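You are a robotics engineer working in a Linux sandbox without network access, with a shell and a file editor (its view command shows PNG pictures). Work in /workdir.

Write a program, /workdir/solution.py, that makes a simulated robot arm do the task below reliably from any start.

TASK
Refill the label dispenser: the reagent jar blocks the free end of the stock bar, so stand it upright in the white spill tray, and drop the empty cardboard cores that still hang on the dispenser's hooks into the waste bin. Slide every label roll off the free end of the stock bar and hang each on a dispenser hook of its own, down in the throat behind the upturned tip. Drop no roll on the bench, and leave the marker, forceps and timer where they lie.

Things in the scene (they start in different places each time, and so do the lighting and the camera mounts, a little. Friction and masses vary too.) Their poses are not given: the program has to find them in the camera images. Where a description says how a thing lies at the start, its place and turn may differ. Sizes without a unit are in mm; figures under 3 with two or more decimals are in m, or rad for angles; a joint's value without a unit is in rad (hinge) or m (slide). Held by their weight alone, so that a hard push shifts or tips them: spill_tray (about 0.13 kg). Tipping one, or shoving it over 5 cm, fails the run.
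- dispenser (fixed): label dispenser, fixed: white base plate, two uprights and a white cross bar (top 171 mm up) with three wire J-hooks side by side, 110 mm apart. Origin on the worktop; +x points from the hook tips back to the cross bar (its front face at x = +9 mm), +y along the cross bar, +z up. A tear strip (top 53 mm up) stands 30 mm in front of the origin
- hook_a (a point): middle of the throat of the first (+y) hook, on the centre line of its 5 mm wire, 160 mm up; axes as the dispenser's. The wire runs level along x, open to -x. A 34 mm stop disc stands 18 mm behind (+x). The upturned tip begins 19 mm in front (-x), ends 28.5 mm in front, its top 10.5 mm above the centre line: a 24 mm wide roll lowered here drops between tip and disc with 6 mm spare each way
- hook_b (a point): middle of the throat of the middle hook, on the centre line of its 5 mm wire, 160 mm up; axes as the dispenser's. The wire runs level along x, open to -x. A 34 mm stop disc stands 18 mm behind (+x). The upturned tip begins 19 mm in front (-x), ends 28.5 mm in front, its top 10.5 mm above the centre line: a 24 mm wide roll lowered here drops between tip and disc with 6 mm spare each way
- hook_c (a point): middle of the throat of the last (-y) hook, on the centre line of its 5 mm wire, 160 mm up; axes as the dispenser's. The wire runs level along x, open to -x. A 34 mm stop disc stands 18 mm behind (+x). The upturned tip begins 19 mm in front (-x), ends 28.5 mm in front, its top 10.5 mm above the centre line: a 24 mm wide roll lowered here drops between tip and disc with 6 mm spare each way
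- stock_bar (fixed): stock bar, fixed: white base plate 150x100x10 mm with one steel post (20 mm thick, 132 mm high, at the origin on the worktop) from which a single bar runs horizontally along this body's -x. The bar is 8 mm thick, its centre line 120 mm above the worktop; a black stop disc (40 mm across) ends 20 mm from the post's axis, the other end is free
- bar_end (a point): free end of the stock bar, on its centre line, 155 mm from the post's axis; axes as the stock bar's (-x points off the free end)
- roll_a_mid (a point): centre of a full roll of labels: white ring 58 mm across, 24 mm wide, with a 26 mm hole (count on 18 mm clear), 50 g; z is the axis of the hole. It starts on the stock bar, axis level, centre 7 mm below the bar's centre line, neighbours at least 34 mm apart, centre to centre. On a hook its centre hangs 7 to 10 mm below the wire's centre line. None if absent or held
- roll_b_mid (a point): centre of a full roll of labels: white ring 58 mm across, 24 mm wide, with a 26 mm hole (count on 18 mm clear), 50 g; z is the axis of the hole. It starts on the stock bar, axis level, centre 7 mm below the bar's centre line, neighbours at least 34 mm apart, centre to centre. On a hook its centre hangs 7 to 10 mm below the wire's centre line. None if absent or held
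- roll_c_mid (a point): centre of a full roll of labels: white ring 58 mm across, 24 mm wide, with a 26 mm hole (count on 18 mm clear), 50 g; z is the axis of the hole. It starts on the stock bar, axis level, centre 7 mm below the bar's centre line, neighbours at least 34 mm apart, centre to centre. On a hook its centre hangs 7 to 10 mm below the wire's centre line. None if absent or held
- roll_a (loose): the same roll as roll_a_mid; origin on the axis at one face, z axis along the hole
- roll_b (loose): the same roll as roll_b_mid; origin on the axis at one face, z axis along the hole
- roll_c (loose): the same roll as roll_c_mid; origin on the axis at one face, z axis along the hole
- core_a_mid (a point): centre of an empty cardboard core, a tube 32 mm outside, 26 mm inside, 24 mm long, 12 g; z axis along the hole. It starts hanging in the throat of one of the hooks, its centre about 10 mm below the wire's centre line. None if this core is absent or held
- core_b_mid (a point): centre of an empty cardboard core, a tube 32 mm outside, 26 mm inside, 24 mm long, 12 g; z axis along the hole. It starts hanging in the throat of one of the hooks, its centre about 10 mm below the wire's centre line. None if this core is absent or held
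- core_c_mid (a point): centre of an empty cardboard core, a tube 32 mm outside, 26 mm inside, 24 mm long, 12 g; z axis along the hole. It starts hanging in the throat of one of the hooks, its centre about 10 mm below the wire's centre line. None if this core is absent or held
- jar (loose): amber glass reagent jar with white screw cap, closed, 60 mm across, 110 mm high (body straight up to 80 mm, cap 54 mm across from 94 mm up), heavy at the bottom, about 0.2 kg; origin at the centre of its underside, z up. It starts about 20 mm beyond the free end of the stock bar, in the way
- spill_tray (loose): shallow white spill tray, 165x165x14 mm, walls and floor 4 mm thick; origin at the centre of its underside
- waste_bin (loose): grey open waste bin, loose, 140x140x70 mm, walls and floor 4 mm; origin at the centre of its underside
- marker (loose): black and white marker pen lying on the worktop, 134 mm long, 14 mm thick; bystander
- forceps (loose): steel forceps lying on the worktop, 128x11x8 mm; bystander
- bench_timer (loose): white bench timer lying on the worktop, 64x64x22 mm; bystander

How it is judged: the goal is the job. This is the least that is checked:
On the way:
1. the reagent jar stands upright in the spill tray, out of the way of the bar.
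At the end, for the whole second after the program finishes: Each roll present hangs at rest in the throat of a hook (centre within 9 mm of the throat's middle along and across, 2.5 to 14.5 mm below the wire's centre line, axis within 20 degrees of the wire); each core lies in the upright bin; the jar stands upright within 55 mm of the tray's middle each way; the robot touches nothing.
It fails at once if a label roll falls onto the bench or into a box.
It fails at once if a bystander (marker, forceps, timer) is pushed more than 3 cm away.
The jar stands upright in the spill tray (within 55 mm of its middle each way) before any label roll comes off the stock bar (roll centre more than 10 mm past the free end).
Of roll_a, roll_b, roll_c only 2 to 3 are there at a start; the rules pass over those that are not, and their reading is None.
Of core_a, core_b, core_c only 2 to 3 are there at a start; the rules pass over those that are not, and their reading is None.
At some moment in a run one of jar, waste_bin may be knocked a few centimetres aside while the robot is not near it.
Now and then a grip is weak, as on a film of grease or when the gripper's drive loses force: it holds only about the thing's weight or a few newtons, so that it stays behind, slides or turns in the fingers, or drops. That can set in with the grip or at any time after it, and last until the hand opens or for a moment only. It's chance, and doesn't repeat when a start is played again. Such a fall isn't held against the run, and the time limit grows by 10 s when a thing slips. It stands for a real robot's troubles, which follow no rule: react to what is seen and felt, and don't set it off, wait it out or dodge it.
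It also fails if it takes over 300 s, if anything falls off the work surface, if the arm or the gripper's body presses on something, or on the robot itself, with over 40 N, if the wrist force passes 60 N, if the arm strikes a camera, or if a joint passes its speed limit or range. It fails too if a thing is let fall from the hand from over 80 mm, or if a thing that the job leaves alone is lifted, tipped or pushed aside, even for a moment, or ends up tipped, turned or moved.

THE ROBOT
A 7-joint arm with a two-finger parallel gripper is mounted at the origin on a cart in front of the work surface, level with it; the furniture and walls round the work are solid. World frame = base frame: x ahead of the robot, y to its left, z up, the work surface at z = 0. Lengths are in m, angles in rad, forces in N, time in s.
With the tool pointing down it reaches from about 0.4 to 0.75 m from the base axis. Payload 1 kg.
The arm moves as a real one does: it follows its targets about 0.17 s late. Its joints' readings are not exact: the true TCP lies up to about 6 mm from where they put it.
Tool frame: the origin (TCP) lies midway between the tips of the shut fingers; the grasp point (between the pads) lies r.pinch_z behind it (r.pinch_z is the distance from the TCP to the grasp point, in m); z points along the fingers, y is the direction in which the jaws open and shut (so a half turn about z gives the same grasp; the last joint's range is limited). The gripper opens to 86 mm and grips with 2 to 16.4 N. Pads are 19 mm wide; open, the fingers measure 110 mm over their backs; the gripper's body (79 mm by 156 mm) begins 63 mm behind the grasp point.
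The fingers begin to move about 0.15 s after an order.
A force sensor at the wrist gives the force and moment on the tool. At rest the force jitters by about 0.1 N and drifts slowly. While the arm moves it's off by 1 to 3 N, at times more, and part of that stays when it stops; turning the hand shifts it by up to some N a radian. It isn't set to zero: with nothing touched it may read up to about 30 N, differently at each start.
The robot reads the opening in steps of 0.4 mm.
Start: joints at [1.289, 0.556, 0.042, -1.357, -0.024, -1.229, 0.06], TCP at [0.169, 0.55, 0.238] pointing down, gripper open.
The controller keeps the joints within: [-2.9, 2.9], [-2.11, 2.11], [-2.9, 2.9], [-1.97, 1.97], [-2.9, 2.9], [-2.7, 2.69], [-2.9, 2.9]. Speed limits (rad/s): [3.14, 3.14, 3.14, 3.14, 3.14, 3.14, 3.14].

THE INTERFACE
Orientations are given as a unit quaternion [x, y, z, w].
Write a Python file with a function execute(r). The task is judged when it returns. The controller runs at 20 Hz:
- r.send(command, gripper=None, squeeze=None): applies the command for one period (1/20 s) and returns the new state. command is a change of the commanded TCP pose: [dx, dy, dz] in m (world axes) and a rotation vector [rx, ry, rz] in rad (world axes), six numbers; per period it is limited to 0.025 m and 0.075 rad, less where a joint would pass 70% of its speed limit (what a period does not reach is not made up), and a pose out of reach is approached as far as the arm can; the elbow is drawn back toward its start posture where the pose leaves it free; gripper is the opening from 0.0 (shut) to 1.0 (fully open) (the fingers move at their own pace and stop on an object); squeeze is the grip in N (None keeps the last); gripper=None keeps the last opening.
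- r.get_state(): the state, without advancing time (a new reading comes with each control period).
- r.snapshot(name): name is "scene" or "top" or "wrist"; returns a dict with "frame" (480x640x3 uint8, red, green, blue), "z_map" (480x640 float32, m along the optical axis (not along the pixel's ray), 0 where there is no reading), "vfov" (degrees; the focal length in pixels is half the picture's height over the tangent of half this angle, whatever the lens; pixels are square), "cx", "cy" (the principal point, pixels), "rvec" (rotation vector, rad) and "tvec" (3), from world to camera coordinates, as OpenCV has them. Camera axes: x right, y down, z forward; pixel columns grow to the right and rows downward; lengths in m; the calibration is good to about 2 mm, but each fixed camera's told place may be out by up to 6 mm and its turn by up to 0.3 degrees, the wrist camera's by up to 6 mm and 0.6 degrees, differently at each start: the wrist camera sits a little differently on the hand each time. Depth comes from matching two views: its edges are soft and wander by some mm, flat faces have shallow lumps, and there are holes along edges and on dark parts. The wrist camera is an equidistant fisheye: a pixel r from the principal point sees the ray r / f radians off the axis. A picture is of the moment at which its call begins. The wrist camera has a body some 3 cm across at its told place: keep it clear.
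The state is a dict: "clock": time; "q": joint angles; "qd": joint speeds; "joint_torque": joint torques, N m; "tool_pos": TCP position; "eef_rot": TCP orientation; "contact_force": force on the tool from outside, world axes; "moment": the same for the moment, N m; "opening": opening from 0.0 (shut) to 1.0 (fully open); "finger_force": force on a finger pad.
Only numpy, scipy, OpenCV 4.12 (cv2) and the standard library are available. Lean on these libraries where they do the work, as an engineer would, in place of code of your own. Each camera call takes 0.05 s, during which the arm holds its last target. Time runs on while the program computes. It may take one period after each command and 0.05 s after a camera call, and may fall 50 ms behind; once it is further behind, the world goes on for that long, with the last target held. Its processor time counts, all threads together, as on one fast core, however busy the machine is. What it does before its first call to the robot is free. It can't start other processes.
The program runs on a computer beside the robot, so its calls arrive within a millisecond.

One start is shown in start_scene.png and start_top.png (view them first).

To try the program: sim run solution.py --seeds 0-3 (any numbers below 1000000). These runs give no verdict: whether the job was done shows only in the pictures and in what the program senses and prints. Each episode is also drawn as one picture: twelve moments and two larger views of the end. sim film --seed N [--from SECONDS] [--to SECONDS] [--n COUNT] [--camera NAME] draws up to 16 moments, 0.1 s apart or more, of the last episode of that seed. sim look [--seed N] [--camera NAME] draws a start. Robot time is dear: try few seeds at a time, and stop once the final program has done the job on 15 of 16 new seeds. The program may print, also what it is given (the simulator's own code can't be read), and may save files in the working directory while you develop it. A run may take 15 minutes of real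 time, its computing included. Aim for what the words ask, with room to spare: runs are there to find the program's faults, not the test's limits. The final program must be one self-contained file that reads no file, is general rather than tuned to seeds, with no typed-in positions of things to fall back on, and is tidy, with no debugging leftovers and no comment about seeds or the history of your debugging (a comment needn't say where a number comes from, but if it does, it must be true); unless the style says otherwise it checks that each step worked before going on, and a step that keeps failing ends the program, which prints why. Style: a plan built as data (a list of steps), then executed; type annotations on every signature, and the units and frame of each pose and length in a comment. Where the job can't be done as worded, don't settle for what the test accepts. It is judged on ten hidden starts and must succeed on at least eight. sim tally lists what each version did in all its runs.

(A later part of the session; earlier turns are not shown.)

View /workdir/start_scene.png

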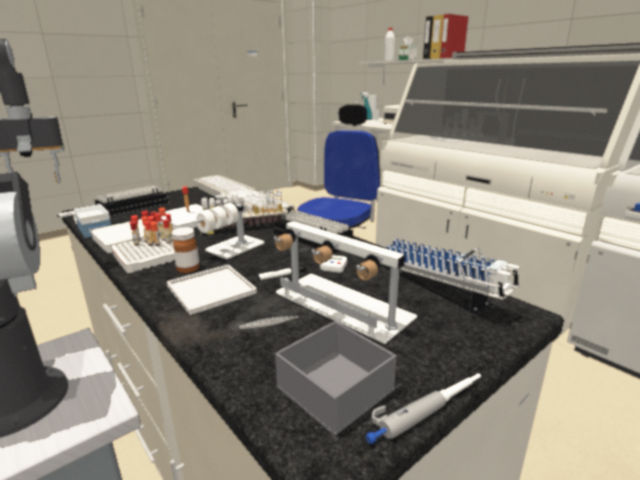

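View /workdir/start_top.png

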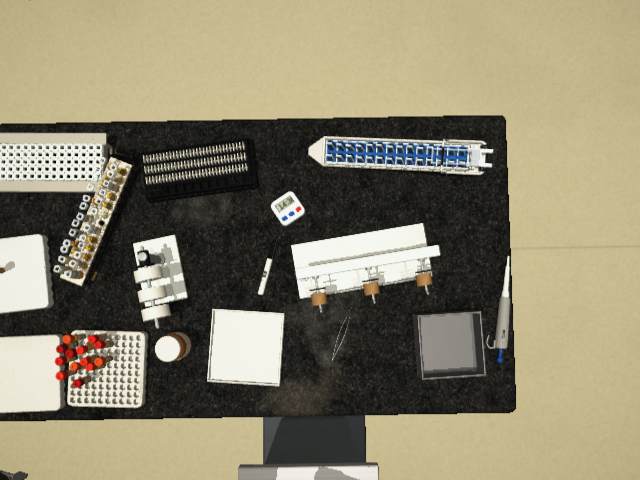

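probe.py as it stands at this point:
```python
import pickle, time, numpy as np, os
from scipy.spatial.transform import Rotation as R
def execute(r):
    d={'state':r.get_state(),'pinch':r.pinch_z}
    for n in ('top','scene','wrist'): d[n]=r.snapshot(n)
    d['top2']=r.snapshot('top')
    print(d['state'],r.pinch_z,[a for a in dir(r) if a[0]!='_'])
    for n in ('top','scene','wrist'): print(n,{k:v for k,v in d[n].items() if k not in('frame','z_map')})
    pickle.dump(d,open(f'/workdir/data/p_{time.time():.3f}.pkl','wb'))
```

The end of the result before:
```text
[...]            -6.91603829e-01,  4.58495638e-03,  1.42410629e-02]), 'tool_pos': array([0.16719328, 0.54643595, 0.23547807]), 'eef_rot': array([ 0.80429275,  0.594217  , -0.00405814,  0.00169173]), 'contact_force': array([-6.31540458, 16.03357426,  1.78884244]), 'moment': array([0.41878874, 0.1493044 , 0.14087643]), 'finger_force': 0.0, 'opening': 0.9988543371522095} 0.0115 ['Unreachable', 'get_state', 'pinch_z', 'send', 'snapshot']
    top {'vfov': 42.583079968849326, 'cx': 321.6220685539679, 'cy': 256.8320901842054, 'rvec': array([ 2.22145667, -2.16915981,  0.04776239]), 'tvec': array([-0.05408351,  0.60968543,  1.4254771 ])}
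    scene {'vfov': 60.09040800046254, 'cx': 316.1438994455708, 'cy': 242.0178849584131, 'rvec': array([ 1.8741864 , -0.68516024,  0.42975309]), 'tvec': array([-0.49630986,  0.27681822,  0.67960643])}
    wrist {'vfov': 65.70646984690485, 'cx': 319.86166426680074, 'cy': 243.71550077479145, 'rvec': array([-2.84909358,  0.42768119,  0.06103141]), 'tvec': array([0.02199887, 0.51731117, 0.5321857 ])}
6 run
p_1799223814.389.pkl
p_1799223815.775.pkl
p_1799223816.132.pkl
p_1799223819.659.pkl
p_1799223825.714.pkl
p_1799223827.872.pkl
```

```bash
cd /workdir; cat > dev.py <<'E'
import pickle,glob,numpy as np,cv2
from scipy.spatial.transform import Rotation as R
def cloud(s,fish=False):
    f=240/np.tan(np.radians(s['vfov'])/2)
    v,u=np.mgrid[:480,:640]; x=(u-s['cx'])/f; y=(v-s['cy'])/f
    if fish:
        t=np.hypot(x,y)+1e-9; k=np.tan(t)/t; x=x*k;y=y*k
    z=s['z_map']; P=np.dstack([x*z,y*z,z])
    Rm=R.from_rotvec(s['rvec']).as_matrix()
    W=(P-s['tvec'])@Rm; W[z<=0]=np.nan
    return W
def hm(z,lo=-0.02,hi=0.2):
    im=cv2.applyColorMap(np.uint8(np.clip((np.nan_to_num(z,nan=lo)-lo)/(hi-lo),0,1)*255),cv2.COLORMAP_TURBO); im[np.isnan(z)]=0; return im
E
python3 -c "
from dev import *
fs=sorted(glob.glob('data/p_*'))
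rows=[]
for f in fs[:3]:
    d=pickle.load(open(f,'rb')); W=cloud(d['top'])
    c=np.s_[170:420,120:540]
    rows.append(cv2.resize(np.hstack([d['top']['frame'][c][...,::-1],hm(W[...,2])[c]]),None,fx=2,fy=2,interpolation=cv2.INTER_NEAREST))
    for n in ('top','scene','wrist'):
        s=d[n];print(n,-R.from_rotvec(s['rvec']).inv().apply(s['tvec']))
    print(W[170,120],W[380,500],W[390,300],W[200,330])
    print(np.nanstd(cloud(d['top2'])[c]-W[c]))
s=d['wrist'];T=R.from_quat(d['state']['eef_rot']);Rc=R.from_rotvec(s['rvec'])
print(T.inv().apply(-Rc.inv().apply(s['tvec'])-d['state']['tool_pos']));print((T.inv()*Rc.inv()).as_matrix(), T.as_matrix())
cv2.imwrite('m.png',np.vstack(rows))
cv2.imwrite('m2.png',np.vstack([np.hstack([d['scene']['frame'][...,::-1],hm(cloud(d['scene'])[...,2])]),np.hstack([d['wrist']['frame'][...,::-1],hm(np.where(s['z_map']>0,s['z_map'],np.nan),0,0.6)])]))
"
```

View /workdir/m.png

View /workdir/m2.png

```text
top [ 0.55968208 -0.03368891  1.44891537]
scene [ 0.04801939 -0.73817007  0.49770325]
wrist [0.16764139 0.61593715 0.37925446]
[0.80752231 0.41696259 0.0844055 ] [ 0.31821002 -0.44263776  0.00150629] [ 0.29976821  0.02448953 -0.00336051] [ 0.74546566 -0.05156394 -0.00274138]
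0.004139645369439603
top [ 0.55815985 -0.02573822  1.42512949]
scene [ 0.05930247 -0.7311614   0.48751622]
wrist [0.16763804 0.6159381  0.3792547 ]
[0.79927011 0.41311542 0.04877765] [ 0.30451643 -0.44234362 -0.0050458 ] [0.29291092 0.02044901 0.00538013] [ 0.72920669 -0.05707051 -0.00190269]
0.0037672954296928763
top [ 0.56034992 -0.0275315   1.42172723]
scene [ 0.05450755 -0.72736043  0.50917116]
wrist [0.16763591 0.61593909 0.37925438]
[0.84845231 0.41238194 0.03120836] [ 0.34161596 -0.43908688 -0.00088136] [ 0.33349608  0.02006323 -0.00737458] [ 0.77042331 -0.06363123 -0.00867888]
0.004340183801218334
[ 0.06533199 -0.02027432 -0.1443055 ]
[[-2.30986541e-04 -9.67723797e-01 -2.52013093e-01]
 [ 9.99999569e-01  3.19158659e-06 -9.28820849e-04]
 [ 8.99646361e-04 -2.52013199e-01  9.67723379e-01]] [[ 0.29373404  0.95587633 -0.00455548]
 [ 0.95584882 -0.29376162 -0.00755918]
 [-0.00856387 -0.00213396 -0.99996105]]
```

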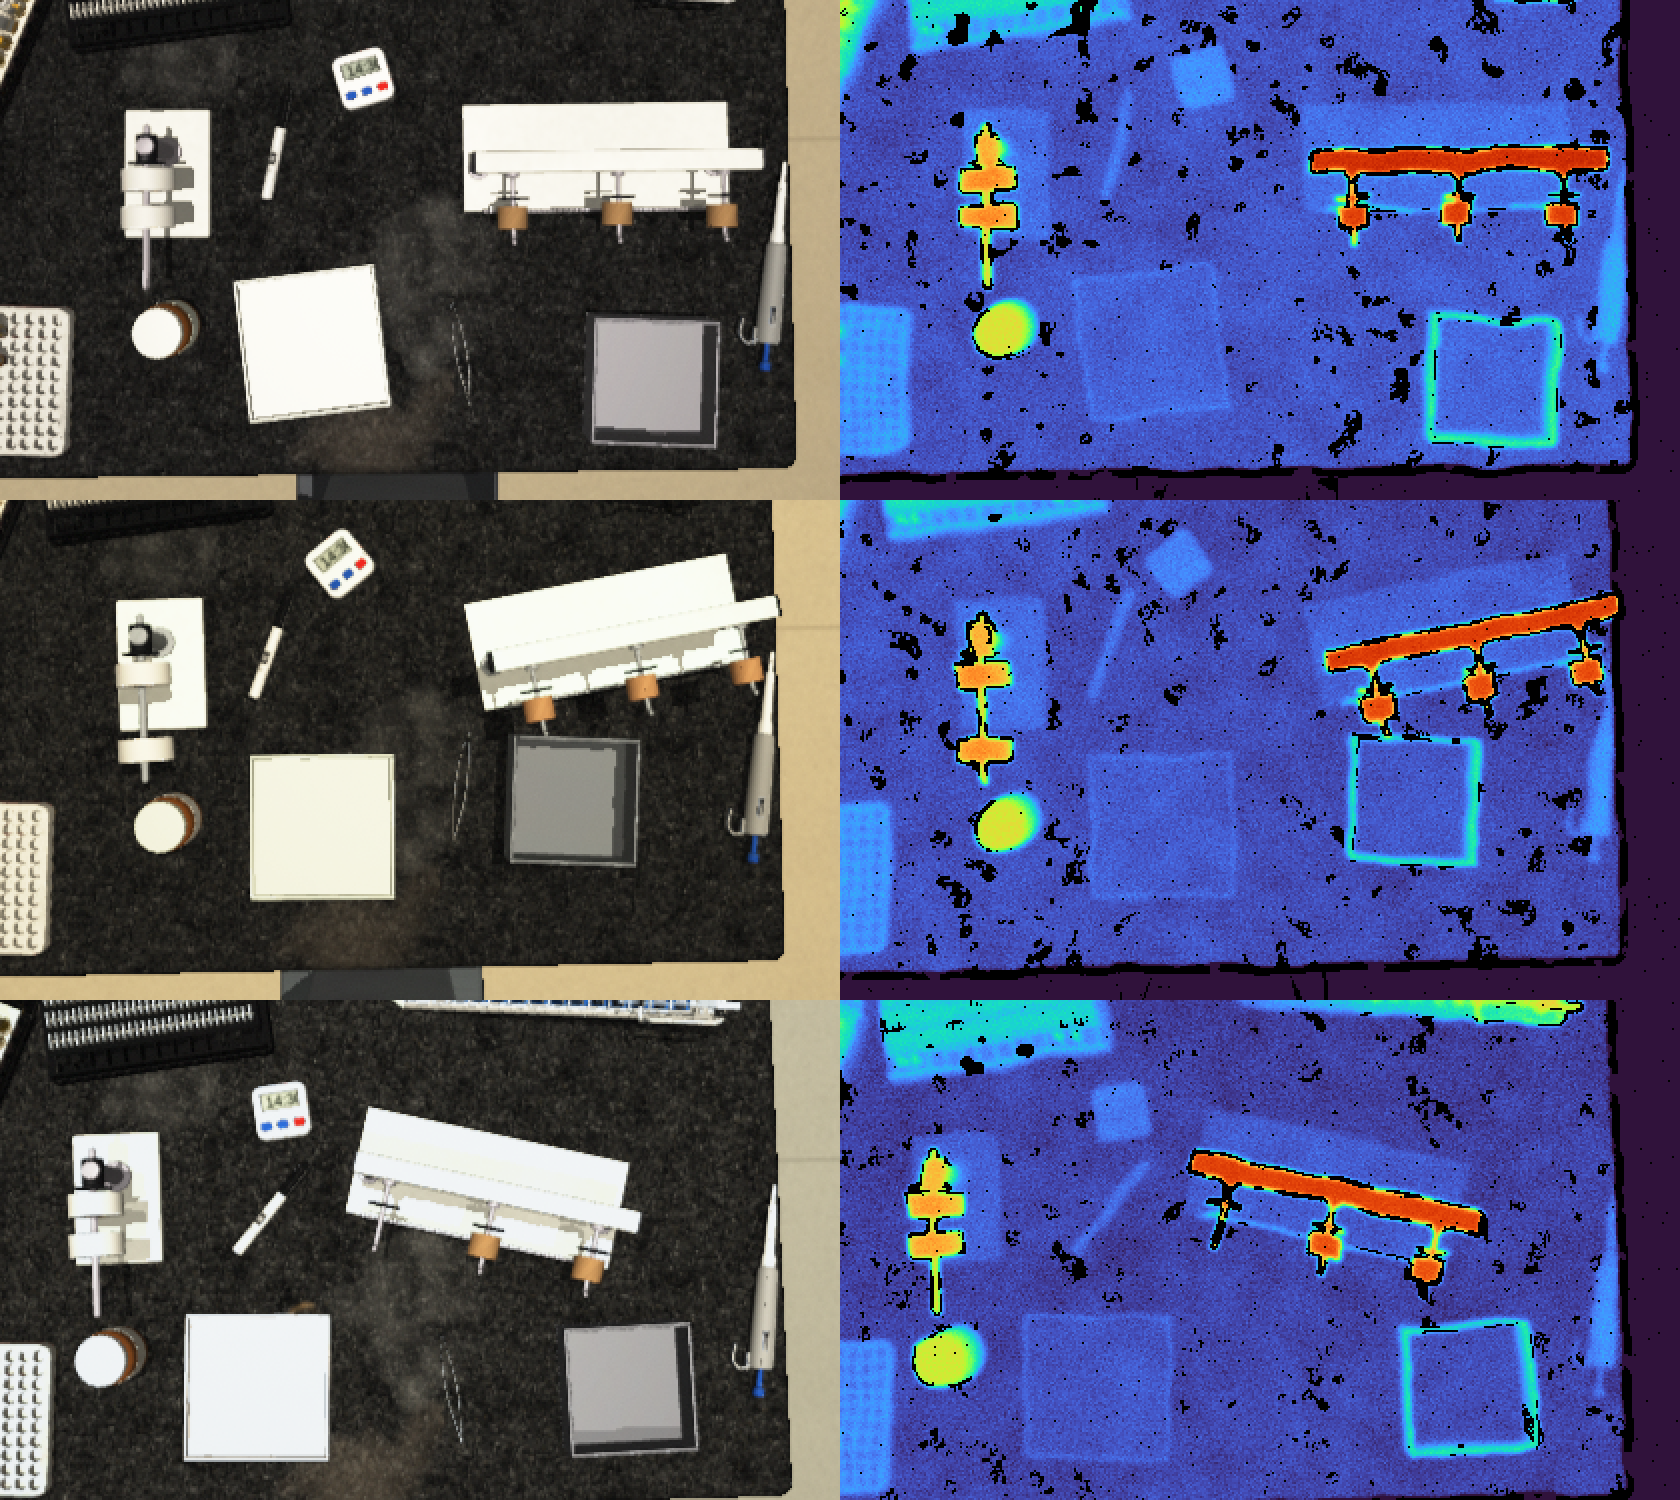

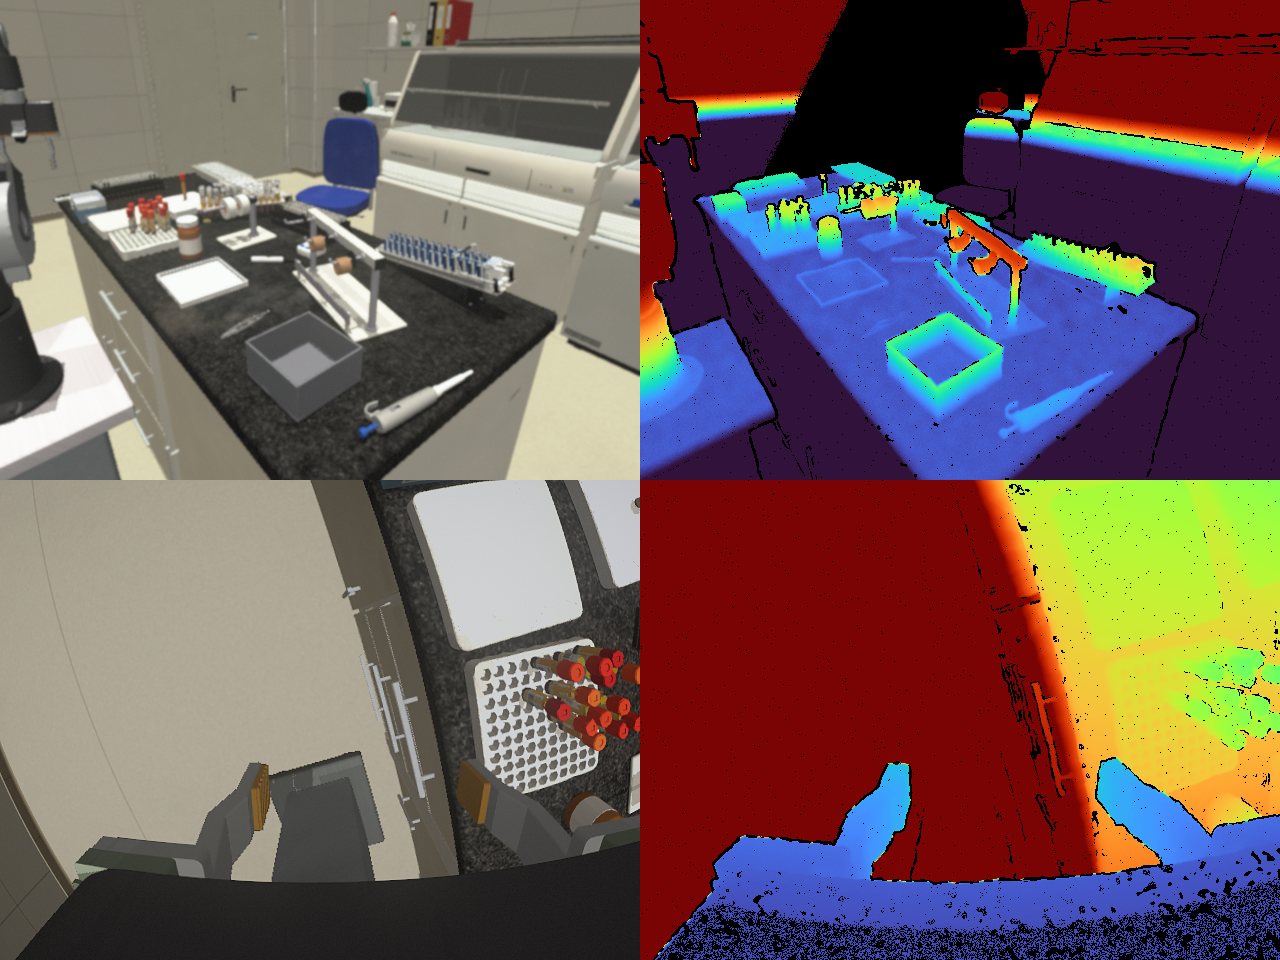

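```bash
cd /workdir; cat > base.py <<'E'
from __future__ import annotations
import numpy as np, cv2
from scipy.spatial.transform import Rotation as R
CELL=0.003; G0=np.array([0.2,-0.6]); GS=(220,400)
def rays(s,fish):
    f=240/np.tan(np.radians(s['vfov'])/2)
    v,u=np.mgrid[:480,:640]; x=(u-s['cx'])/f; y=(v-s['cy'])/f
    if fish:
        t=np.hypot(x,y)+1e-9; k=np.tan(t)/t; x=x*k;y=y*k
    return np.dstack([x,y,np.ones_like(x)])
def top_cloud(snaps):
    s=snaps[0]; Z=np.array([k['z_map'] for k in snaps]); n=(Z>0).sum(0); z=Z.sum(0)/np.maximum(n,1)
    P=(rays(s,False)*z[...,None]-s['tvec'])@R.from_rotvec(s['rvec']).as_matrix()
    ok=(n>0)&(np.hypot(P[...,0],P[...,1])<0.85)&(P[...,0]>0.2)&(P[...,2]>-0.03)
    P=P[ok]; hsv=cv2.cvtColor(s['frame'],cv2.COLOR_RGB2HSV)[ok]
    P[:,2]-=np.median(P[(abs(P[:,2])<0.02)&(hsv[:,2]<70),2])
    return P,hsv
def occ(P):
    ij=np.round((P[:,:2]-G0)/CELL).astype(int); ok=((ij>=0)&(ij<GS)).all(1)
    g=np.zeros(GS,np.float32); g[ij[ok,0],ij[ok,1]]=1
    return cv2.morphologyEx(g,cv2.MORPH_CLOSE,np.ones((2,2)))
def match(g,shape,half,yaws):
    n=int(half/CELL); X,Y=np.mgrid[-n:n+1,-n:n+1]*CELL; best=(-9,)
    for a in yaws:
        c,s=np.cos(a),np.sin(a); k=shape(c*X+s*Y,-s*X+c*Y).astype(np.float32)
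        sc=cv2.filter2D(g,-1,k/k[k>0].sum(),borderType=cv2.BORDER_CONSTANT)
        i=np.unravel_index(sc.argmax(),GS)
        if sc[i]>best[0]: best=(sc[i],*(G0+np.array(i)*CELL),a)
    return np.array(best)
def box(x,y,x0,x1,w): return 1.0*((x>x0)&(x<x1)&(abs(y)<w))
def coarse(snaps):
    P,hsv=top_cloud(snaps); z=P[:,2]; white=(hsv[:,1]<70)&(hsv[:,2]>130); D=np.radians
    o={}
    o['disp']=match(occ(P[(z>.155)&(z<.19)]),lambda x,y:2*box(x,y,-.011,.011,.15)-box(x,y,-.018,.025,.17),.18,D(np.arange(-40,41,1.5)))
    o['jar']=match(occ(P[(z>.098)&(z<.122)&white]),lambda x,y:2.0*(np.hypot(x,y)<.027)-(np.hypot(x,y)<.04),.045,[0])
    o['tray']=match(occ(P[(z<.022)&white]),lambda x,y:2*box(x,y,-.0825,.0825,.0825)-box(x,y,-.1,.1,.1),.145,D(np.arange(-45,45,3)))
    o['bin']=match(occ(P[(z>.035)&(z<.085)]),lambda x,y:1.3*(box(x,y,-.072,.072,.072)-box(x,y,-.064,.064,.064))-.3*box(x,y,-.085,.085,.085),.125,D(np.arange(-45,45,3)))
    far=np.hypot(*(P[:,:2]-o['jar'][1:3]).T)>.036
    o['stock']=match(occ(P[(z>.1)&(z<.152)&far])+.5*occ(P[(z>.128)&(z<.152)&white]),lambda x,y:box(x,y,-.155,.01,.005)*1+1.3*box(x,y,-.155,.012,.03)-box(x,y,-.175,.035,.055),.19,D(np.arange(-40,41,2)))
    return o
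E
python3 -c "
from dev import *; import base,time
rows=[]
for f in sorted(glob.glob('data/p_*')):
    d=pickle.load(open(f,'rb')); t=time.time();o=base.coarse([d['top'],d['top2']]);print(time.time()-t,{k:np.round(v,3).tolist() for k,v in o.items()})
    s=d['top'];im=s['frame'][...,::-1].copy();f=240/np.tan(np.radians(s['vfov'])/2)
    def pr(p): c=R.from_rotvec(s['rvec']).apply(p)+s['tvec'];return (int(c[0]/c[2]*f+s['cx']),int(c[1]/c[2]*f+s['cy']))
    for k,z in dict(disp=.171,jar=.11,tray=.01,bin=.07,stock=.125).items():
        _,x,y,a=o[k];cv2.circle(im,pr([x,y,z]),3,(0,0,255));L=.155 if k=='stock' else .07;cv2.line(im,pr([x,y,z]),pr([x-L*np.cos(a),y-L*np.sin(a),z]),(0,255,0))
    rows.append(cv2.resize(im[170:420,120:540],None,fx=1.5,fy=1.5))
cv2.imwrite('m.png',np.vstack([np.hstack(rows[i:i+2]) for i in (0,2,4)]))
"
```

View /workdir/m.png

```text
3.763697624206543 {'disp': [0.84, 0.62, -0.255, 0.009], 'jar': [0.876, 0.443, 0.24, 0.0], 'tray': [0.965, 0.419, 0.084, 0.105], 'bin': [0.763, 0.377, -0.306, -0.052], 'stock': [0.686, 0.647, 0.249, -0.035]}
3.631279468536377 {'disp': [0.748, 0.632, -0.264, 0.166], 'jar': [0.904, 0.44, 0.231, 0.0], 'tray': [0.975, 0.428, 0.066, 0.0], 'bin': [0.742, 0.455, -0.219, -0.052], 'stock': [0.699, 0.65, 0.252, 0.035]}
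3.533048152923584 {'disp': [0.827, 0.611, -0.129, -0.253], 'jar': [0.928, 0.449, 0.294, 0.0], 'tray': [0.953, 0.401, 0.138, -0.052], 'bin': [0.757, 0.392, -0.279, 0.052], 'stock': [0.68, 0.659, 0.294, 0.0]}
3.7388851642608643 {'disp': [0.801, 0.602, -0.204, -0.227], 'jar': [0.912, 0.437, 0.294, 0.0], 'tray': [0.967, 0.38, -0.219, 0.052], 'bin': [0.64, 0.464, 0.015, -0.052], 'stock': [0.679, 0.647, 0.348, 0.279]}
3.63142991065979 {'disp': [0.832, 0.638, -0.294, -0.148], 'jar': [0.888, 0.413, 0.267, 0.0], 'tray': [0.961, 0.41, -0.309, 0.105], 'bin': [0.657, 0.455, 0.012, -0.105], 'stock': [0.83, 0.632, 0.282, 0.105]}
3.65138578414917 {'disp': [0.843, 0.641, -0.3, -0.096], 'jar': [0.9, 0.452, 0.216, 0.0], 'tray': [0.959, 0.362, -0.237, 0.052], 'bin': [0.681, 0.431, 0.012, 0.0], 'stock': [0.632, 0.659, 0.186, -0.209]}
```

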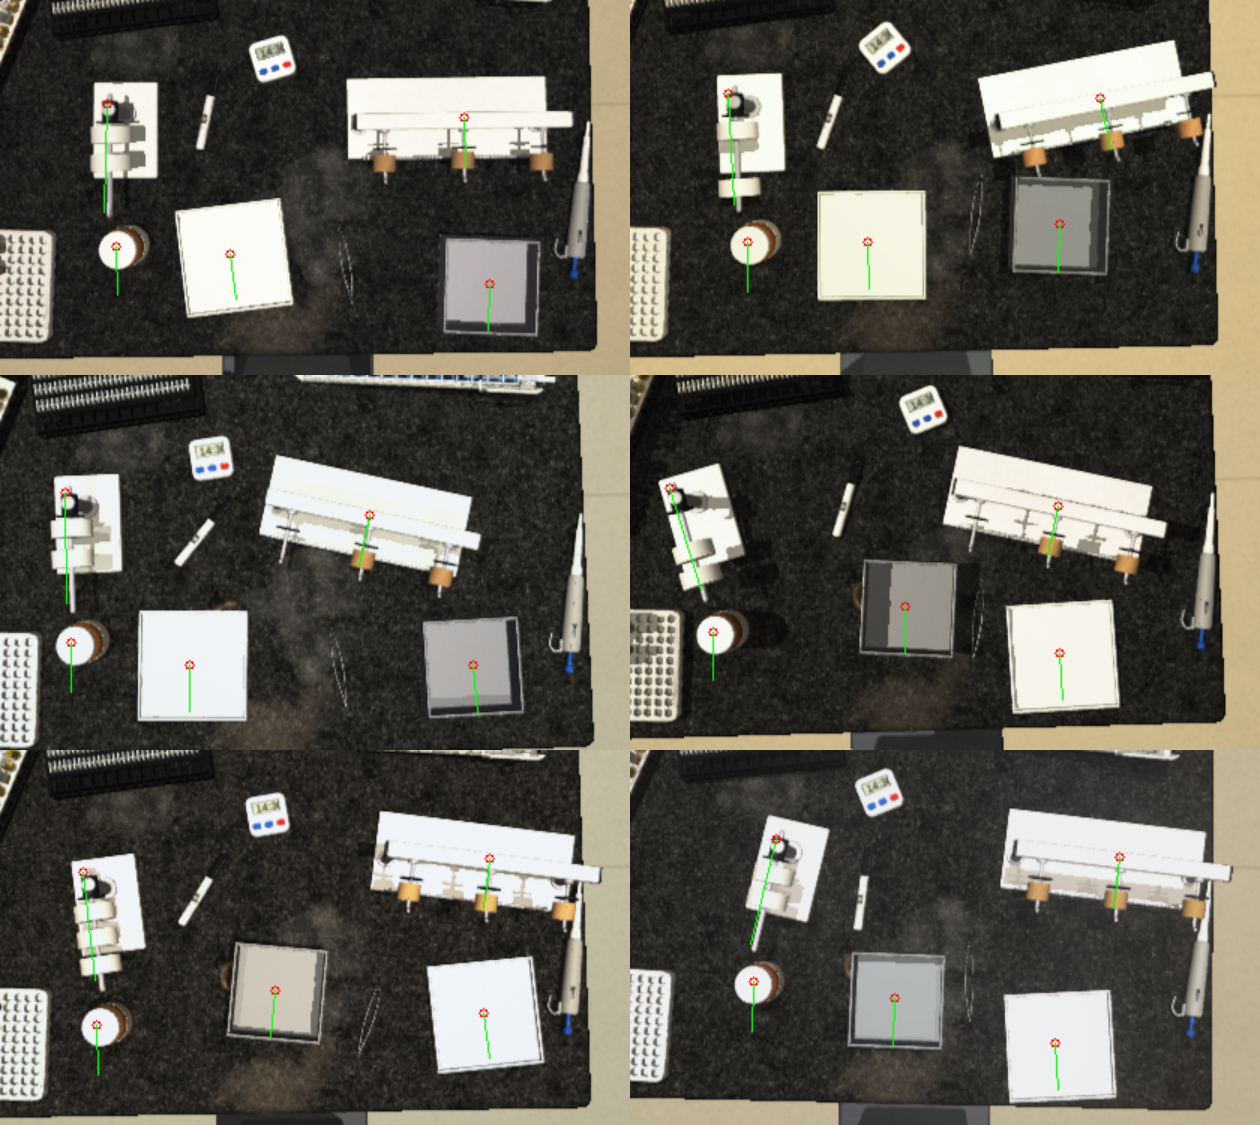

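```bash
cd /workdir; cp base.py probe.py; cat >> probe.py <<'E'
import pickle,time
def down(yaw): return R.from_euler('z',yaw)*R.from_euler('x',np.pi)
class A:
    def __init__(s,r):
        s.r=r;s.s=r.get_state();s.p=s.s['tool_pos'].copy();s.R=R.from_quat(s.s['eef_rot']);s.log=[];s.g=1.;s.views={}
    def step(s,p,Rt):
        s.s=s.r.send(np.r_[p-s.p,(Rt*s.R.inv()).as_rotvec()],gripper=s.g,squeeze=16.);s.p=p;s.R=Rt
        s.log.append(dict(s.s,cp=p,cR=Rt.as_quat()))
    def wait(s,n):
        for _ in range(n): s.step(s.p,s.R)
    def move(s,p,Rt,v=.25):
        p=np.array(p);p0,R0=s.p,s.R;w=(Rt*R0.inv()).as_rotvec()
        n=int(max(np.linalg.norm(p-p0)/v,np.linalg.norm(w)/.9,.25)*1.57*20)
        for i in range(1,n+1):
            u=.5-.5*np.cos(np.pi*i/n);s.step(p0+u*(p-p0),R.from_rotvec(u*w)*R0)
        s.wait(12)
        print(np.round(p,3),'err',np.round((s.s['tool_pos']-p)*1e3,1),np.round(np.degrees((R.from_quat(s.s['eef_rot'])*Rt.inv()).as_rotvec()),2),np.round(s.s['q'],2),np.round(s.s['contact_force'],1),s.s['clock'])
    def snap(s,n,more=False):
        s.views[n]=dict(state=s.s,wrist=[s.r.snapshot('wrist') for _ in range(2)],top=s.r.snapshot('top'),scene=s.r.snapshot('scene'))
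def execute(r):
    a=A(r);sn=[r.snapshot('top') for _ in range(3)];o=coarse(sn);print(o,r.get_state()['clock'])
    a.snap('start');a.g=0;a.wait(30);a.snap('shut');a.g=1
    def at(k,x,y,z):
        _,X,Y,t=o[k];return [X+np.cos(t)*x-np.sin(t)*y,Y+np.sin(t)*x+np.cos(t)*y,z]
    ts,td=o['stock'][3],o['disp'][3]
    a.move([.35,.4,.25],down(.6))
    a.move(at('jar',0,0,.17),down(ts));a.snap('jar')
    a.move(at('stock',-.13,0,.22),down(ts));a.snap('stock_hi')
    a.move(at('stock',-.13,0,.17),down(ts));a.snap('stock_lo')
    a.move(at('stock',-.13,0,.25),down(ts))
    a.move(at('disp',-.09,0,.26),down(td));a.snap('disp_hi')
    for y in (.11,0,-.11):
        a.move(at('disp',-.09,y,.2),down(td));a.snap(f'hook{y}')
    a.move(at('disp',-.11,-.11,.15),down(td));a.snap('hook_lo')
    a.move(at('disp',-.11,-.11,.25),down(td))
    a.move(at('bin',0,0,.2),down(0));a.snap('bin')
    a.move(at('tray',0,0,.2),down(0));a.snap('tray')
    a.move(at('tray',0,0,.1),down(0))
    pickle.dump(dict(o=o,views=a.views,log=a.log,top=sn),open(f'/workdir/data/w_{time.time():.3f}.pkl','wb'))
E
sim run probe.py --seeds 2-3
```

```text
seed 2: stopped at 27.38 s: the program stopped with an error, or used up its computing time (27.38 s, 0.93 s of it while the program computed)
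  peaks (forces smoothed over 0.04 s; joint_speed as a share of its limit): {'wrist_N': 1.88, 'joint_speed': 0.26}
  printed:
    Traceback (most recent call last):
      File "/workdir/probe.py", line 79, in execute
        pickle.dump(dict(o=o,views=a.views,log=a.log,top=sn),open(f'/workdir/data/w_{time.time():.3f}.pkl','wb'))
        ~~~~~~~~~~~^^^^^^^^^^^^^^^^^^^^^^^^^^^^^^^^^^^^^^^^^^^^^^^^^^^^^^^^^^^^^^^^^^^^^^^^^^^^^^^^^^^^^^^^^^^^^^
    OSError: [Errno 27] File too large
    {'disp': array([ 0.7914952,  0.602    , -0.207    , -0.2268928]), 'jar': array([0.9036144, 0.44     , 0.294    , 0.       ]), 'tray': array([ 0.96500492,  0.38      , -0.219     ,  0.05235988]), 'bin': array([ 0.63708335,  0.464     ,  0.015     , -0.10471976]), 'stock': array([0.68046588, 0.644     , 0.345     , 0.2443461 ])} 1.0833
    [0.35 0.4  0.25] err [2.5 3.6 3.5] [ 0.24 -0.5  -0.09] [ 0.98  0.49 -0.12 -1.44  0.06 -1.21  0.25] [ -0.9  -4.6 -17.8] 5.0333
    [0.44  0.294 0.17 ] err [1.7 2.8 1.1] [-0.12 -0.34 -0.08] [ 0.73  0.58 -0.15 -1.56  0.09 -1.01  0.32] [ -1.1  -4.8 -17.4] 6.6333
    [0.518 0.314 0.22 ] err [1.7 3.1 3. ] [ 0.   -0.5   0.01] [ 0.61  0.65 -0.03 -1.24  0.02 -1.24  0.33] [ -0.9  -4.8 -17.4] 7.9833
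    [0.518 0.314 0.17 ] err [2.2 3.1 2.8] [-0.01 -0.49 -0.03] [ 0.6   0.69 -0.01 -1.32  0.   -1.12  0.34] [ -0.6  -4.9 -17.5] 9.1333
    [0.518 0.314 0.25 ] err [1.8 2.9 2.4] [-0.03 -0.45 -0.04] [ 0.57  0.62  0.03 -1.21 -0.02 -1.31  0.36] [ -0.7  -4.8 -17.4] 10.4333
    [ 0.514 -0.187  0.26 ] err [3.3 2.9 1.9] [-0.21 -0.38  0.03] [-0.24  0.51 -0.09 -1.38  0.05 -1.25 -0.11] [ -0.6  -4.5 -17.4] 14.1333
    [ 0.539 -0.08   0.2  ] err [2.2 3.6 3.2] [-0.24 -0.47  0.03] [-0.06  0.54 -0.05 -1.5   0.02 -1.09  0.11] [ -0.7  -4.5 -16.9] 15.6833
    [ 0.514 -0.187  0.2  ] err [1.6 3.  2.7] [-0.22 -0.41 -0.07] [-0.27  0.55 -0.04 -1.5   0.02 -1.09 -0.09] [ -1.1  -4.6 -17.8] 17.1333
    [ 0.49  -0.294  0.2  ] err [2.5 3.6 3. ] [-0.22 -0.46  0.07] [-0.48  0.59 -0.02 -1.42  0.01 -1.13 -0.27] [ -1.   -4.2 -17.2] 18.5833
    [ 0.47  -0.289  0.15 ] err [2.5 3.  3.4] [-0.26 -0.49  0.  ] [-0.49  0.6  -0.02 -1.55  0.02 -0.98 -0.29] [ -1.   -4.8 -17.2] 19.7333
    [ 0.47  -0.289  0.25 ] err [1.7 3.2 2.4] [-0.18 -0.39 -0.05] [-0.5   0.5  -0.   -1.41  0.   -1.22 -0.27] [ -1.   -4.5 -17.5] 21.1333
    [0.464 0.015 0.2  ] err [0.4 2.8 2. ] [-0.17 -0.3  -0.06] [ 0.08  0.38  0.02 -1.77 -0.01 -0.99  0.1 ] [ -0.9  -4.8 -17.1] 23.6333
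    [ 0.38  -0.219  0.2  ] err [2.3 3.4 3. ] [-0.11 -0.5   0.01] [-0.37  0.36 -0.12 -1.81  0.05 -0.97 -0.51] [ -0.8  -4.7 -17.3] 25.9833
    [ 0.38  -0.219  0.1  ] err [2.5 2.7 3.4] [-0.14 -0.55 -0.05] [-0.37  0.52 -0.13 -1.92  0.1  -0.7  -0.56] [ -1.1  -4.6 -17.5] 27.3833
seed 3: stopped at 27.72 s: the program stopped with an error, or used up its computing time (27.72 s, 0.97 s of it while the program computed)
  peaks (forces smoothed over 0.04 s; joint_speed as a share of its limit): {'wrist_N': 1.88, 'joint_speed': 0.28}
  printed:
    Traceback (most recent call last):
      File "/workdir/probe.py", line 79, in execute
        pickle.dump(dict(o=o,views=a.views,log=a.log,top=sn),open(f'/workdir/data/w_{time.time():.3f}.pkl','wb'))
        ~~~~~~~~~~~^^^^^^^^^^^^^^^^^^^^^^^^^^^^^^^^^^^^^^^^^^^^^^^^^^^^^^^^^^^^^^^^^^^^^^^^^^^^^^^^^^^^^^^^^^^^^^
    OSError: [Errno 27] File too large
    {'disp': array([ 0.84647304,  0.62      , -0.255     ,  0.00872665]), 'jar': array([0.89558232, 0.443     , 0.243     , 0.        ]), 'tray': array([0.96661156, 0.419     , 0.084     , 0.10471976]), 'bin': array([ 0.79250002,  0.377     , -0.306     , -0.05235988]), 'stock': array([0.68359452, 0.656     , 0.252     , 0.        ])} 1.1167
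    [0.35 0.4  0.25] err [2.5 3.6 3.6] [ 0.25 -0.5  -0.08] [ 0.98  0.49 -0.12 -1.44  0.06 -1.21  0.25] [ 5.8 -0.5  0.1] 5.0667
    [0.443 0.243 0.17 ] err [1.5 2.8 0.3] [-0.29 -0.25 -0.07] [ 0.69  0.55 -0.2  -1.62  0.12 -0.98  0.46] [ 5.7 -0.3 -0. ] 6.9167
    [0.526 0.252 0.22 ] err [1.8 3.2 2.8] [-0.13 -0.47  0.01] [ 0.54  0.62 -0.08 -1.31  0.04 -1.21  0.46] [ 5.4 -0.8  0.1] 8.3167
    [0.526 0.252 0.17 ] err [2.2 3.1 2.8] [-0.13 -0.48 -0.03] [ 0.52  0.66 -0.05 -1.39  0.03 -1.09  0.47] [ 5.3 -0.5  0.4] 9.4667
    [0.526 0.252 0.25 ] err [1.8 3.  2.4] [-0.15 -0.43 -0.03] [ 0.5   0.58 -0.01 -1.28 -0.   -1.27  0.49] [ 5.5 -0.5 -0.2] 10.7667
    [ 0.53  -0.256  0.26 ] err [2.7 3.  2.6] [-0.11 -0.48  0.06] [-0.4   0.58 -0.   -1.25  0.   -1.3  -0.41] [ 5.4 -0.3  0.2] 14.5167
    [ 0.529 -0.146  0.2  ] err [1.9 2.3 3.2] [-0.15 -0.5  -0.1 ] [-0.21  0.54 -0.01 -1.5   0.01 -1.09 -0.23] [ 5.7 -0.5  0.2] 16.0667
    [ 0.53  -0.256  0.2  ] err [2.2 3.7 3.1] [-0.1  -0.51  0.03] [-0.41  0.61  0.02 -1.36 -0.01 -1.15 -0.4 ] [ 5.7 -0.   0.1] 17.5167
    [ 0.531 -0.366  0.2  ] err [2.4 3.7 2.9] [-0.1  -0.48  0.07] [-0.6   0.72  0.07 -1.15 -0.05 -1.26 -0.54] [5.7 0.1 0.2] 18.9667
    [ 0.511 -0.366  0.15 ] err [2.6 3.1 3.5] [-0.15 -0.54  0.01] [-0.61  0.73  0.06 -1.29 -0.04 -1.11 -0.56] [ 5.6 -0.3  0.2] 20.1167
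    [ 0.511 -0.366  0.25 ] err [1.8 3.2 2.4] [-0.07 -0.44 -0.04] [-0.62  0.65  0.09 -1.14 -0.05 -1.34 -0.55] [ 5.9 -0.2  0.1] 21.5167
    [ 0.377 -0.306  0.2  ] err [2.6 2.9 3.8] [-0.19 -0.57 -0.01] [-0.6   0.42 -0.04 -1.7   0.02 -1.01 -0.65] [ 6.1 -0.2  0.2] 23.0667
    [0.419 0.084 0.2  ] err [2.2 3.1 3. ] [-0.17 -0.5  -0.03] [ 0.28  0.32 -0.02 -1.87  0.   -0.95  0.26] [ 5.9 -0.3  0.1] 26.3167
    [0.419 0.084 0.1  ] err [2.5 3.2 3.4] [-0.1  -0.55 -0.03] [ 0.36  0.51 -0.13 -1.95  0.09 -0.68  0.17] [ 5.7 -0.7  0.3] 27.7167
seed 2 drawn, picture: /workdir/pics/film_8_2.png
seed 3 drawn, picture: /workdir/pics/film_8_3.png
2 run
```

```bash
cd /workdir; ls -la data; rm data/w_*; python3 - <<'E'
s=open('probe.py').read()
s=s.replace("s.views[n]=dict(state=s.s,wrist=[s.r.snapshot('wrist') for _ in range(2)],top=s.r.snapshot('top'),scene=s.r.snapshot('scene'))",
"pickle.dump(dict(state=s.s,wrist=[s.r.snapshot('wrist') for _ in range(2)]),open(f'/workdir/data/w{s.id}_{n}.pkl','wb'))")
s=s.replace("s.views={}","s.id=int(abs(s.s['contact_force'][2]))")
s=s.replace("pickle.dump(dict(o=o,views=a.views,log=a.log,top=sn),open(f'/workdir/data/w_{time.time():.3f}.pkl','wb'))",
"""a.move(at('tray',0,0,.25),down(0))
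    a.move([.5,0,.25],down(.5)*R.from_euler('y',.6))
    a.move([.5,0,.25],down(-.5)*R.from_euler('x',.6))
    a.move([.45,0,.25],down(0)*R.from_euler('y',-.7))
    pickle.dump(dict(o=o,log=a.log),open(f'/workdir/data/log{a.id}.pkl','wb'))""")
open('probe.py','w').write(s)
E
sim run probe.py --seeds 2-3 | grep -v "^    \[0"; ls data
```

```text
total 181504
drwxr-xr-x 2 agent agent     4096 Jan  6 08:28 .
drwxr-xr-x 4 agent agent     4096 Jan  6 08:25 ..
-rw-r--r-- 1 agent agent  8603483 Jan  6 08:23 p_1799223814.389.pkl
-rw-r--r-- 1 agent agent  8603483 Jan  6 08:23 p_1799223815.775.pkl
-rw-r--r-- 1 agent agent  8603483 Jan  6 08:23 p_1799223816.132.pkl
-rw-r--r-- 1 agent agent  8603483 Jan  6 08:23 p_1799223819.659.pkl
-rw-r--r-- 1 agent agent  8603483 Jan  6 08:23 p_1799223825.714.pkl
-rw-r--r-- 1 agent agent  8603483 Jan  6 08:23 p_1799223827.872.pkl
-rw-r--r-- 1 agent agent 67108864 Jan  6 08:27 w_1799224077.987.pkl
-rw-r--r-- 1 agent agent 67108864 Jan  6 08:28 w_1799224088.989.pkl
seed 2: ran (37.22 s, 1.92 s of it while the program computed)
  peaks (forces smoothed over 0.04 s; joint_speed as a share of its limit): {'wrist_N': 1.91, 'joint_speed': 0.27}
  printed:
    {'disp': array([ 0.7914952,  0.602    , -0.207    , -0.2268928]), 'jar': array([0.9036144, 0.44     , 0.294    , 0.       ]), 'tray': array([ 0.96500492,  0.38      , -0.219     ,  0.05235988]), 'bin': array([ 0.63708335,  0.464     ,  0.015     , -0.10471976]), 'stock': array([0.68046588, 0.644     , 0.345     , 0.2443461 ])} 2.0667
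    [ 0.514 -0.187  0.26 ] err [3.3 2.9 1.9] [-0.21 -0.38  0.03] [-0.24  0.51 -0.09 -1.38  0.05 -1.25 -0.11] [ -0.9  -4.2 -17.1] 14.6167
    [ 0.539 -0.08   0.2  ] err [2.2 3.6 3.2] [-0.24 -0.47  0.02] [-0.06  0.54 -0.05 -1.5   0.02 -1.09  0.11] [ -1.   -4.5 -17. ] 16.0667
    [ 0.514 -0.187  0.2  ] err [1.7 3.  2.6] [-0.21 -0.41 -0.07] [-0.27  0.55 -0.04 -1.5   0.02 -1.09 -0.09] [ -0.9  -4.4 -17.6] 17.4167
    [ 0.49  -0.294  0.2  ] err [2.5 3.6 3. ] [-0.22 -0.46  0.08] [-0.48  0.59 -0.02 -1.42  0.01 -1.13 -0.27] [ -0.8  -4.4 -17.3] 18.7667
    [ 0.47  -0.289  0.15 ] err [2.5 3.  3.4] [-0.26 -0.5   0.01] [-0.49  0.6  -0.02 -1.55  0.02 -0.98 -0.29] [ -0.8  -4.7 -17.3] 19.8167
    [ 0.47  -0.289  0.25 ] err [1.7 3.2 2.4] [-0.18 -0.39 -0.05] [-0.5   0.5  -0.   -1.41  0.   -1.22 -0.27] [ -1.   -4.4 -17.4] 21.1167
    [ 0.38  -0.219  0.2  ] err [2.3 3.4 3. ] [-0.11 -0.5   0.01] [-0.37  0.36 -0.12 -1.81  0.05 -0.97 -0.51] [ -0.7  -4.6 -17.2] 25.8667
    [ 0.38  -0.219  0.1  ] err [2.4 2.7 3.4] [-0.14 -0.55 -0.06] [-0.37  0.52 -0.13 -1.92  0.1  -0.7  -0.56] [ -0.8  -5.  -17.2] 27.1667
    [ 0.38  -0.219  0.25 ] err [1.9 3.7 2.6] [-0.1  -0.43  0.03] [-0.35  0.3  -0.14 -1.73  0.05 -1.1  -0.51] [ -0.6  -5.  -17.4] 28.6667
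seed 3: ran (37.65 s, 2.25 s of it while the program computed)
  peaks (forces smoothed over 0.04 s; joint_speed as a share of its limit): {'wrist_N': 1.9, 'joint_speed': 0.61}
  printed:
    {'disp': array([ 0.84647304,  0.62      , -0.255     ,  0.00872665]), 'jar': array([0.89558232, 0.443     , 0.243     , 0.        ]), 'tray': array([0.96661156, 0.419     , 0.084     , 0.10471976]), 'bin': array([ 0.79250002,  0.377     , -0.306     , -0.05235988]), 'stock': array([0.68359452, 0.656     , 0.252     , 0.        ])} 2.4
    [ 0.53  -0.256  0.26 ] err [2.7 3.  2.5] [-0.11 -0.48  0.06] [-0.4   0.58 -0.   -1.25  0.   -1.3  -0.41] [ 5.4 -0.6  0.3] 15.3
    [ 0.529 -0.146  0.2  ] err [1.9 2.3 3.2] [-0.15 -0.5  -0.1 ] [-0.21  0.54 -0.01 -1.5   0.01 -1.09 -0.23] [ 5.5 -0.6  0.1] 16.75
    [ 0.53  -0.256  0.2  ] err [2.2 3.7 3.1] [-0.1  -0.5   0.03] [-0.41  0.61  0.02 -1.36 -0.01 -1.15 -0.4 ] [ 5.4 -0.2  0.2] 18.1
    [ 0.531 -0.366  0.2  ] err [2.4 3.7 2.9] [-0.1  -0.48  0.07] [-0.6   0.72  0.07 -1.15 -0.05 -1.26 -0.54] [ 5.4 -0.5  0.3] 19.45
    [ 0.511 -0.366  0.15 ] err [2.6 3.1 3.7] [-0.16 -0.55  0.02] [-0.61  0.73  0.06 -1.29 -0.04 -1.11 -0.56] [ 5.4 -0.3  0.2] 20.5
    [ 0.511 -0.366  0.25 ] err [1.8 3.2 2.3] [-0.07 -0.43 -0.04] [-0.62  0.65  0.09 -1.14 -0.05 -1.34 -0.55] [ 5.7 -0.6  0.2] 21.8
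    [ 0.377 -0.306  0.2  ] err [2.6 2.9 3.8] [-0.19 -0.57 -0.  ] [-0.6   0.42 -0.04 -1.7   0.02 -1.01 -0.65] [ 6.1 -0.5  0.3] 23.35
seed 2 drawn, picture: /workdir/pics/film_10_2.png
seed 3 drawn, picture: /workdir/pics/film_10_3.png
2 run
log0.pkl
log17.pkl
p_1799223814.389.pkl
p_1799223815.775.pkl
p_1799223816.132.pkl
p_1799223819.659.pkl
p_1799223825.714.pkl
p_1799223827.872.pkl
w0_bin.pkl
w0_disp_hi.pkl
w0_hook-0.11.pkl
w0_hook0.11.pkl
w0_hook0.pkl
w0_hook_lo.pkl
w0_jar.pkl
w0_shut.pkl
w0_start.pkl
w0_stock_hi.pkl
w0_stock_lo.pkl
w0_tray.pkl
w17_bin.pkl
w17_disp_hi.pkl
w17_hook-0.11.pkl
w17_hook0.11.pkl
w17_hook0.pkl
w17_hook_lo.pkl
w17_jar.pkl
w17_shut.pkl
w17_start.pkl
w17_stock_hi.pkl
w17_stock_lo.pkl
w17_tray.pkl
```

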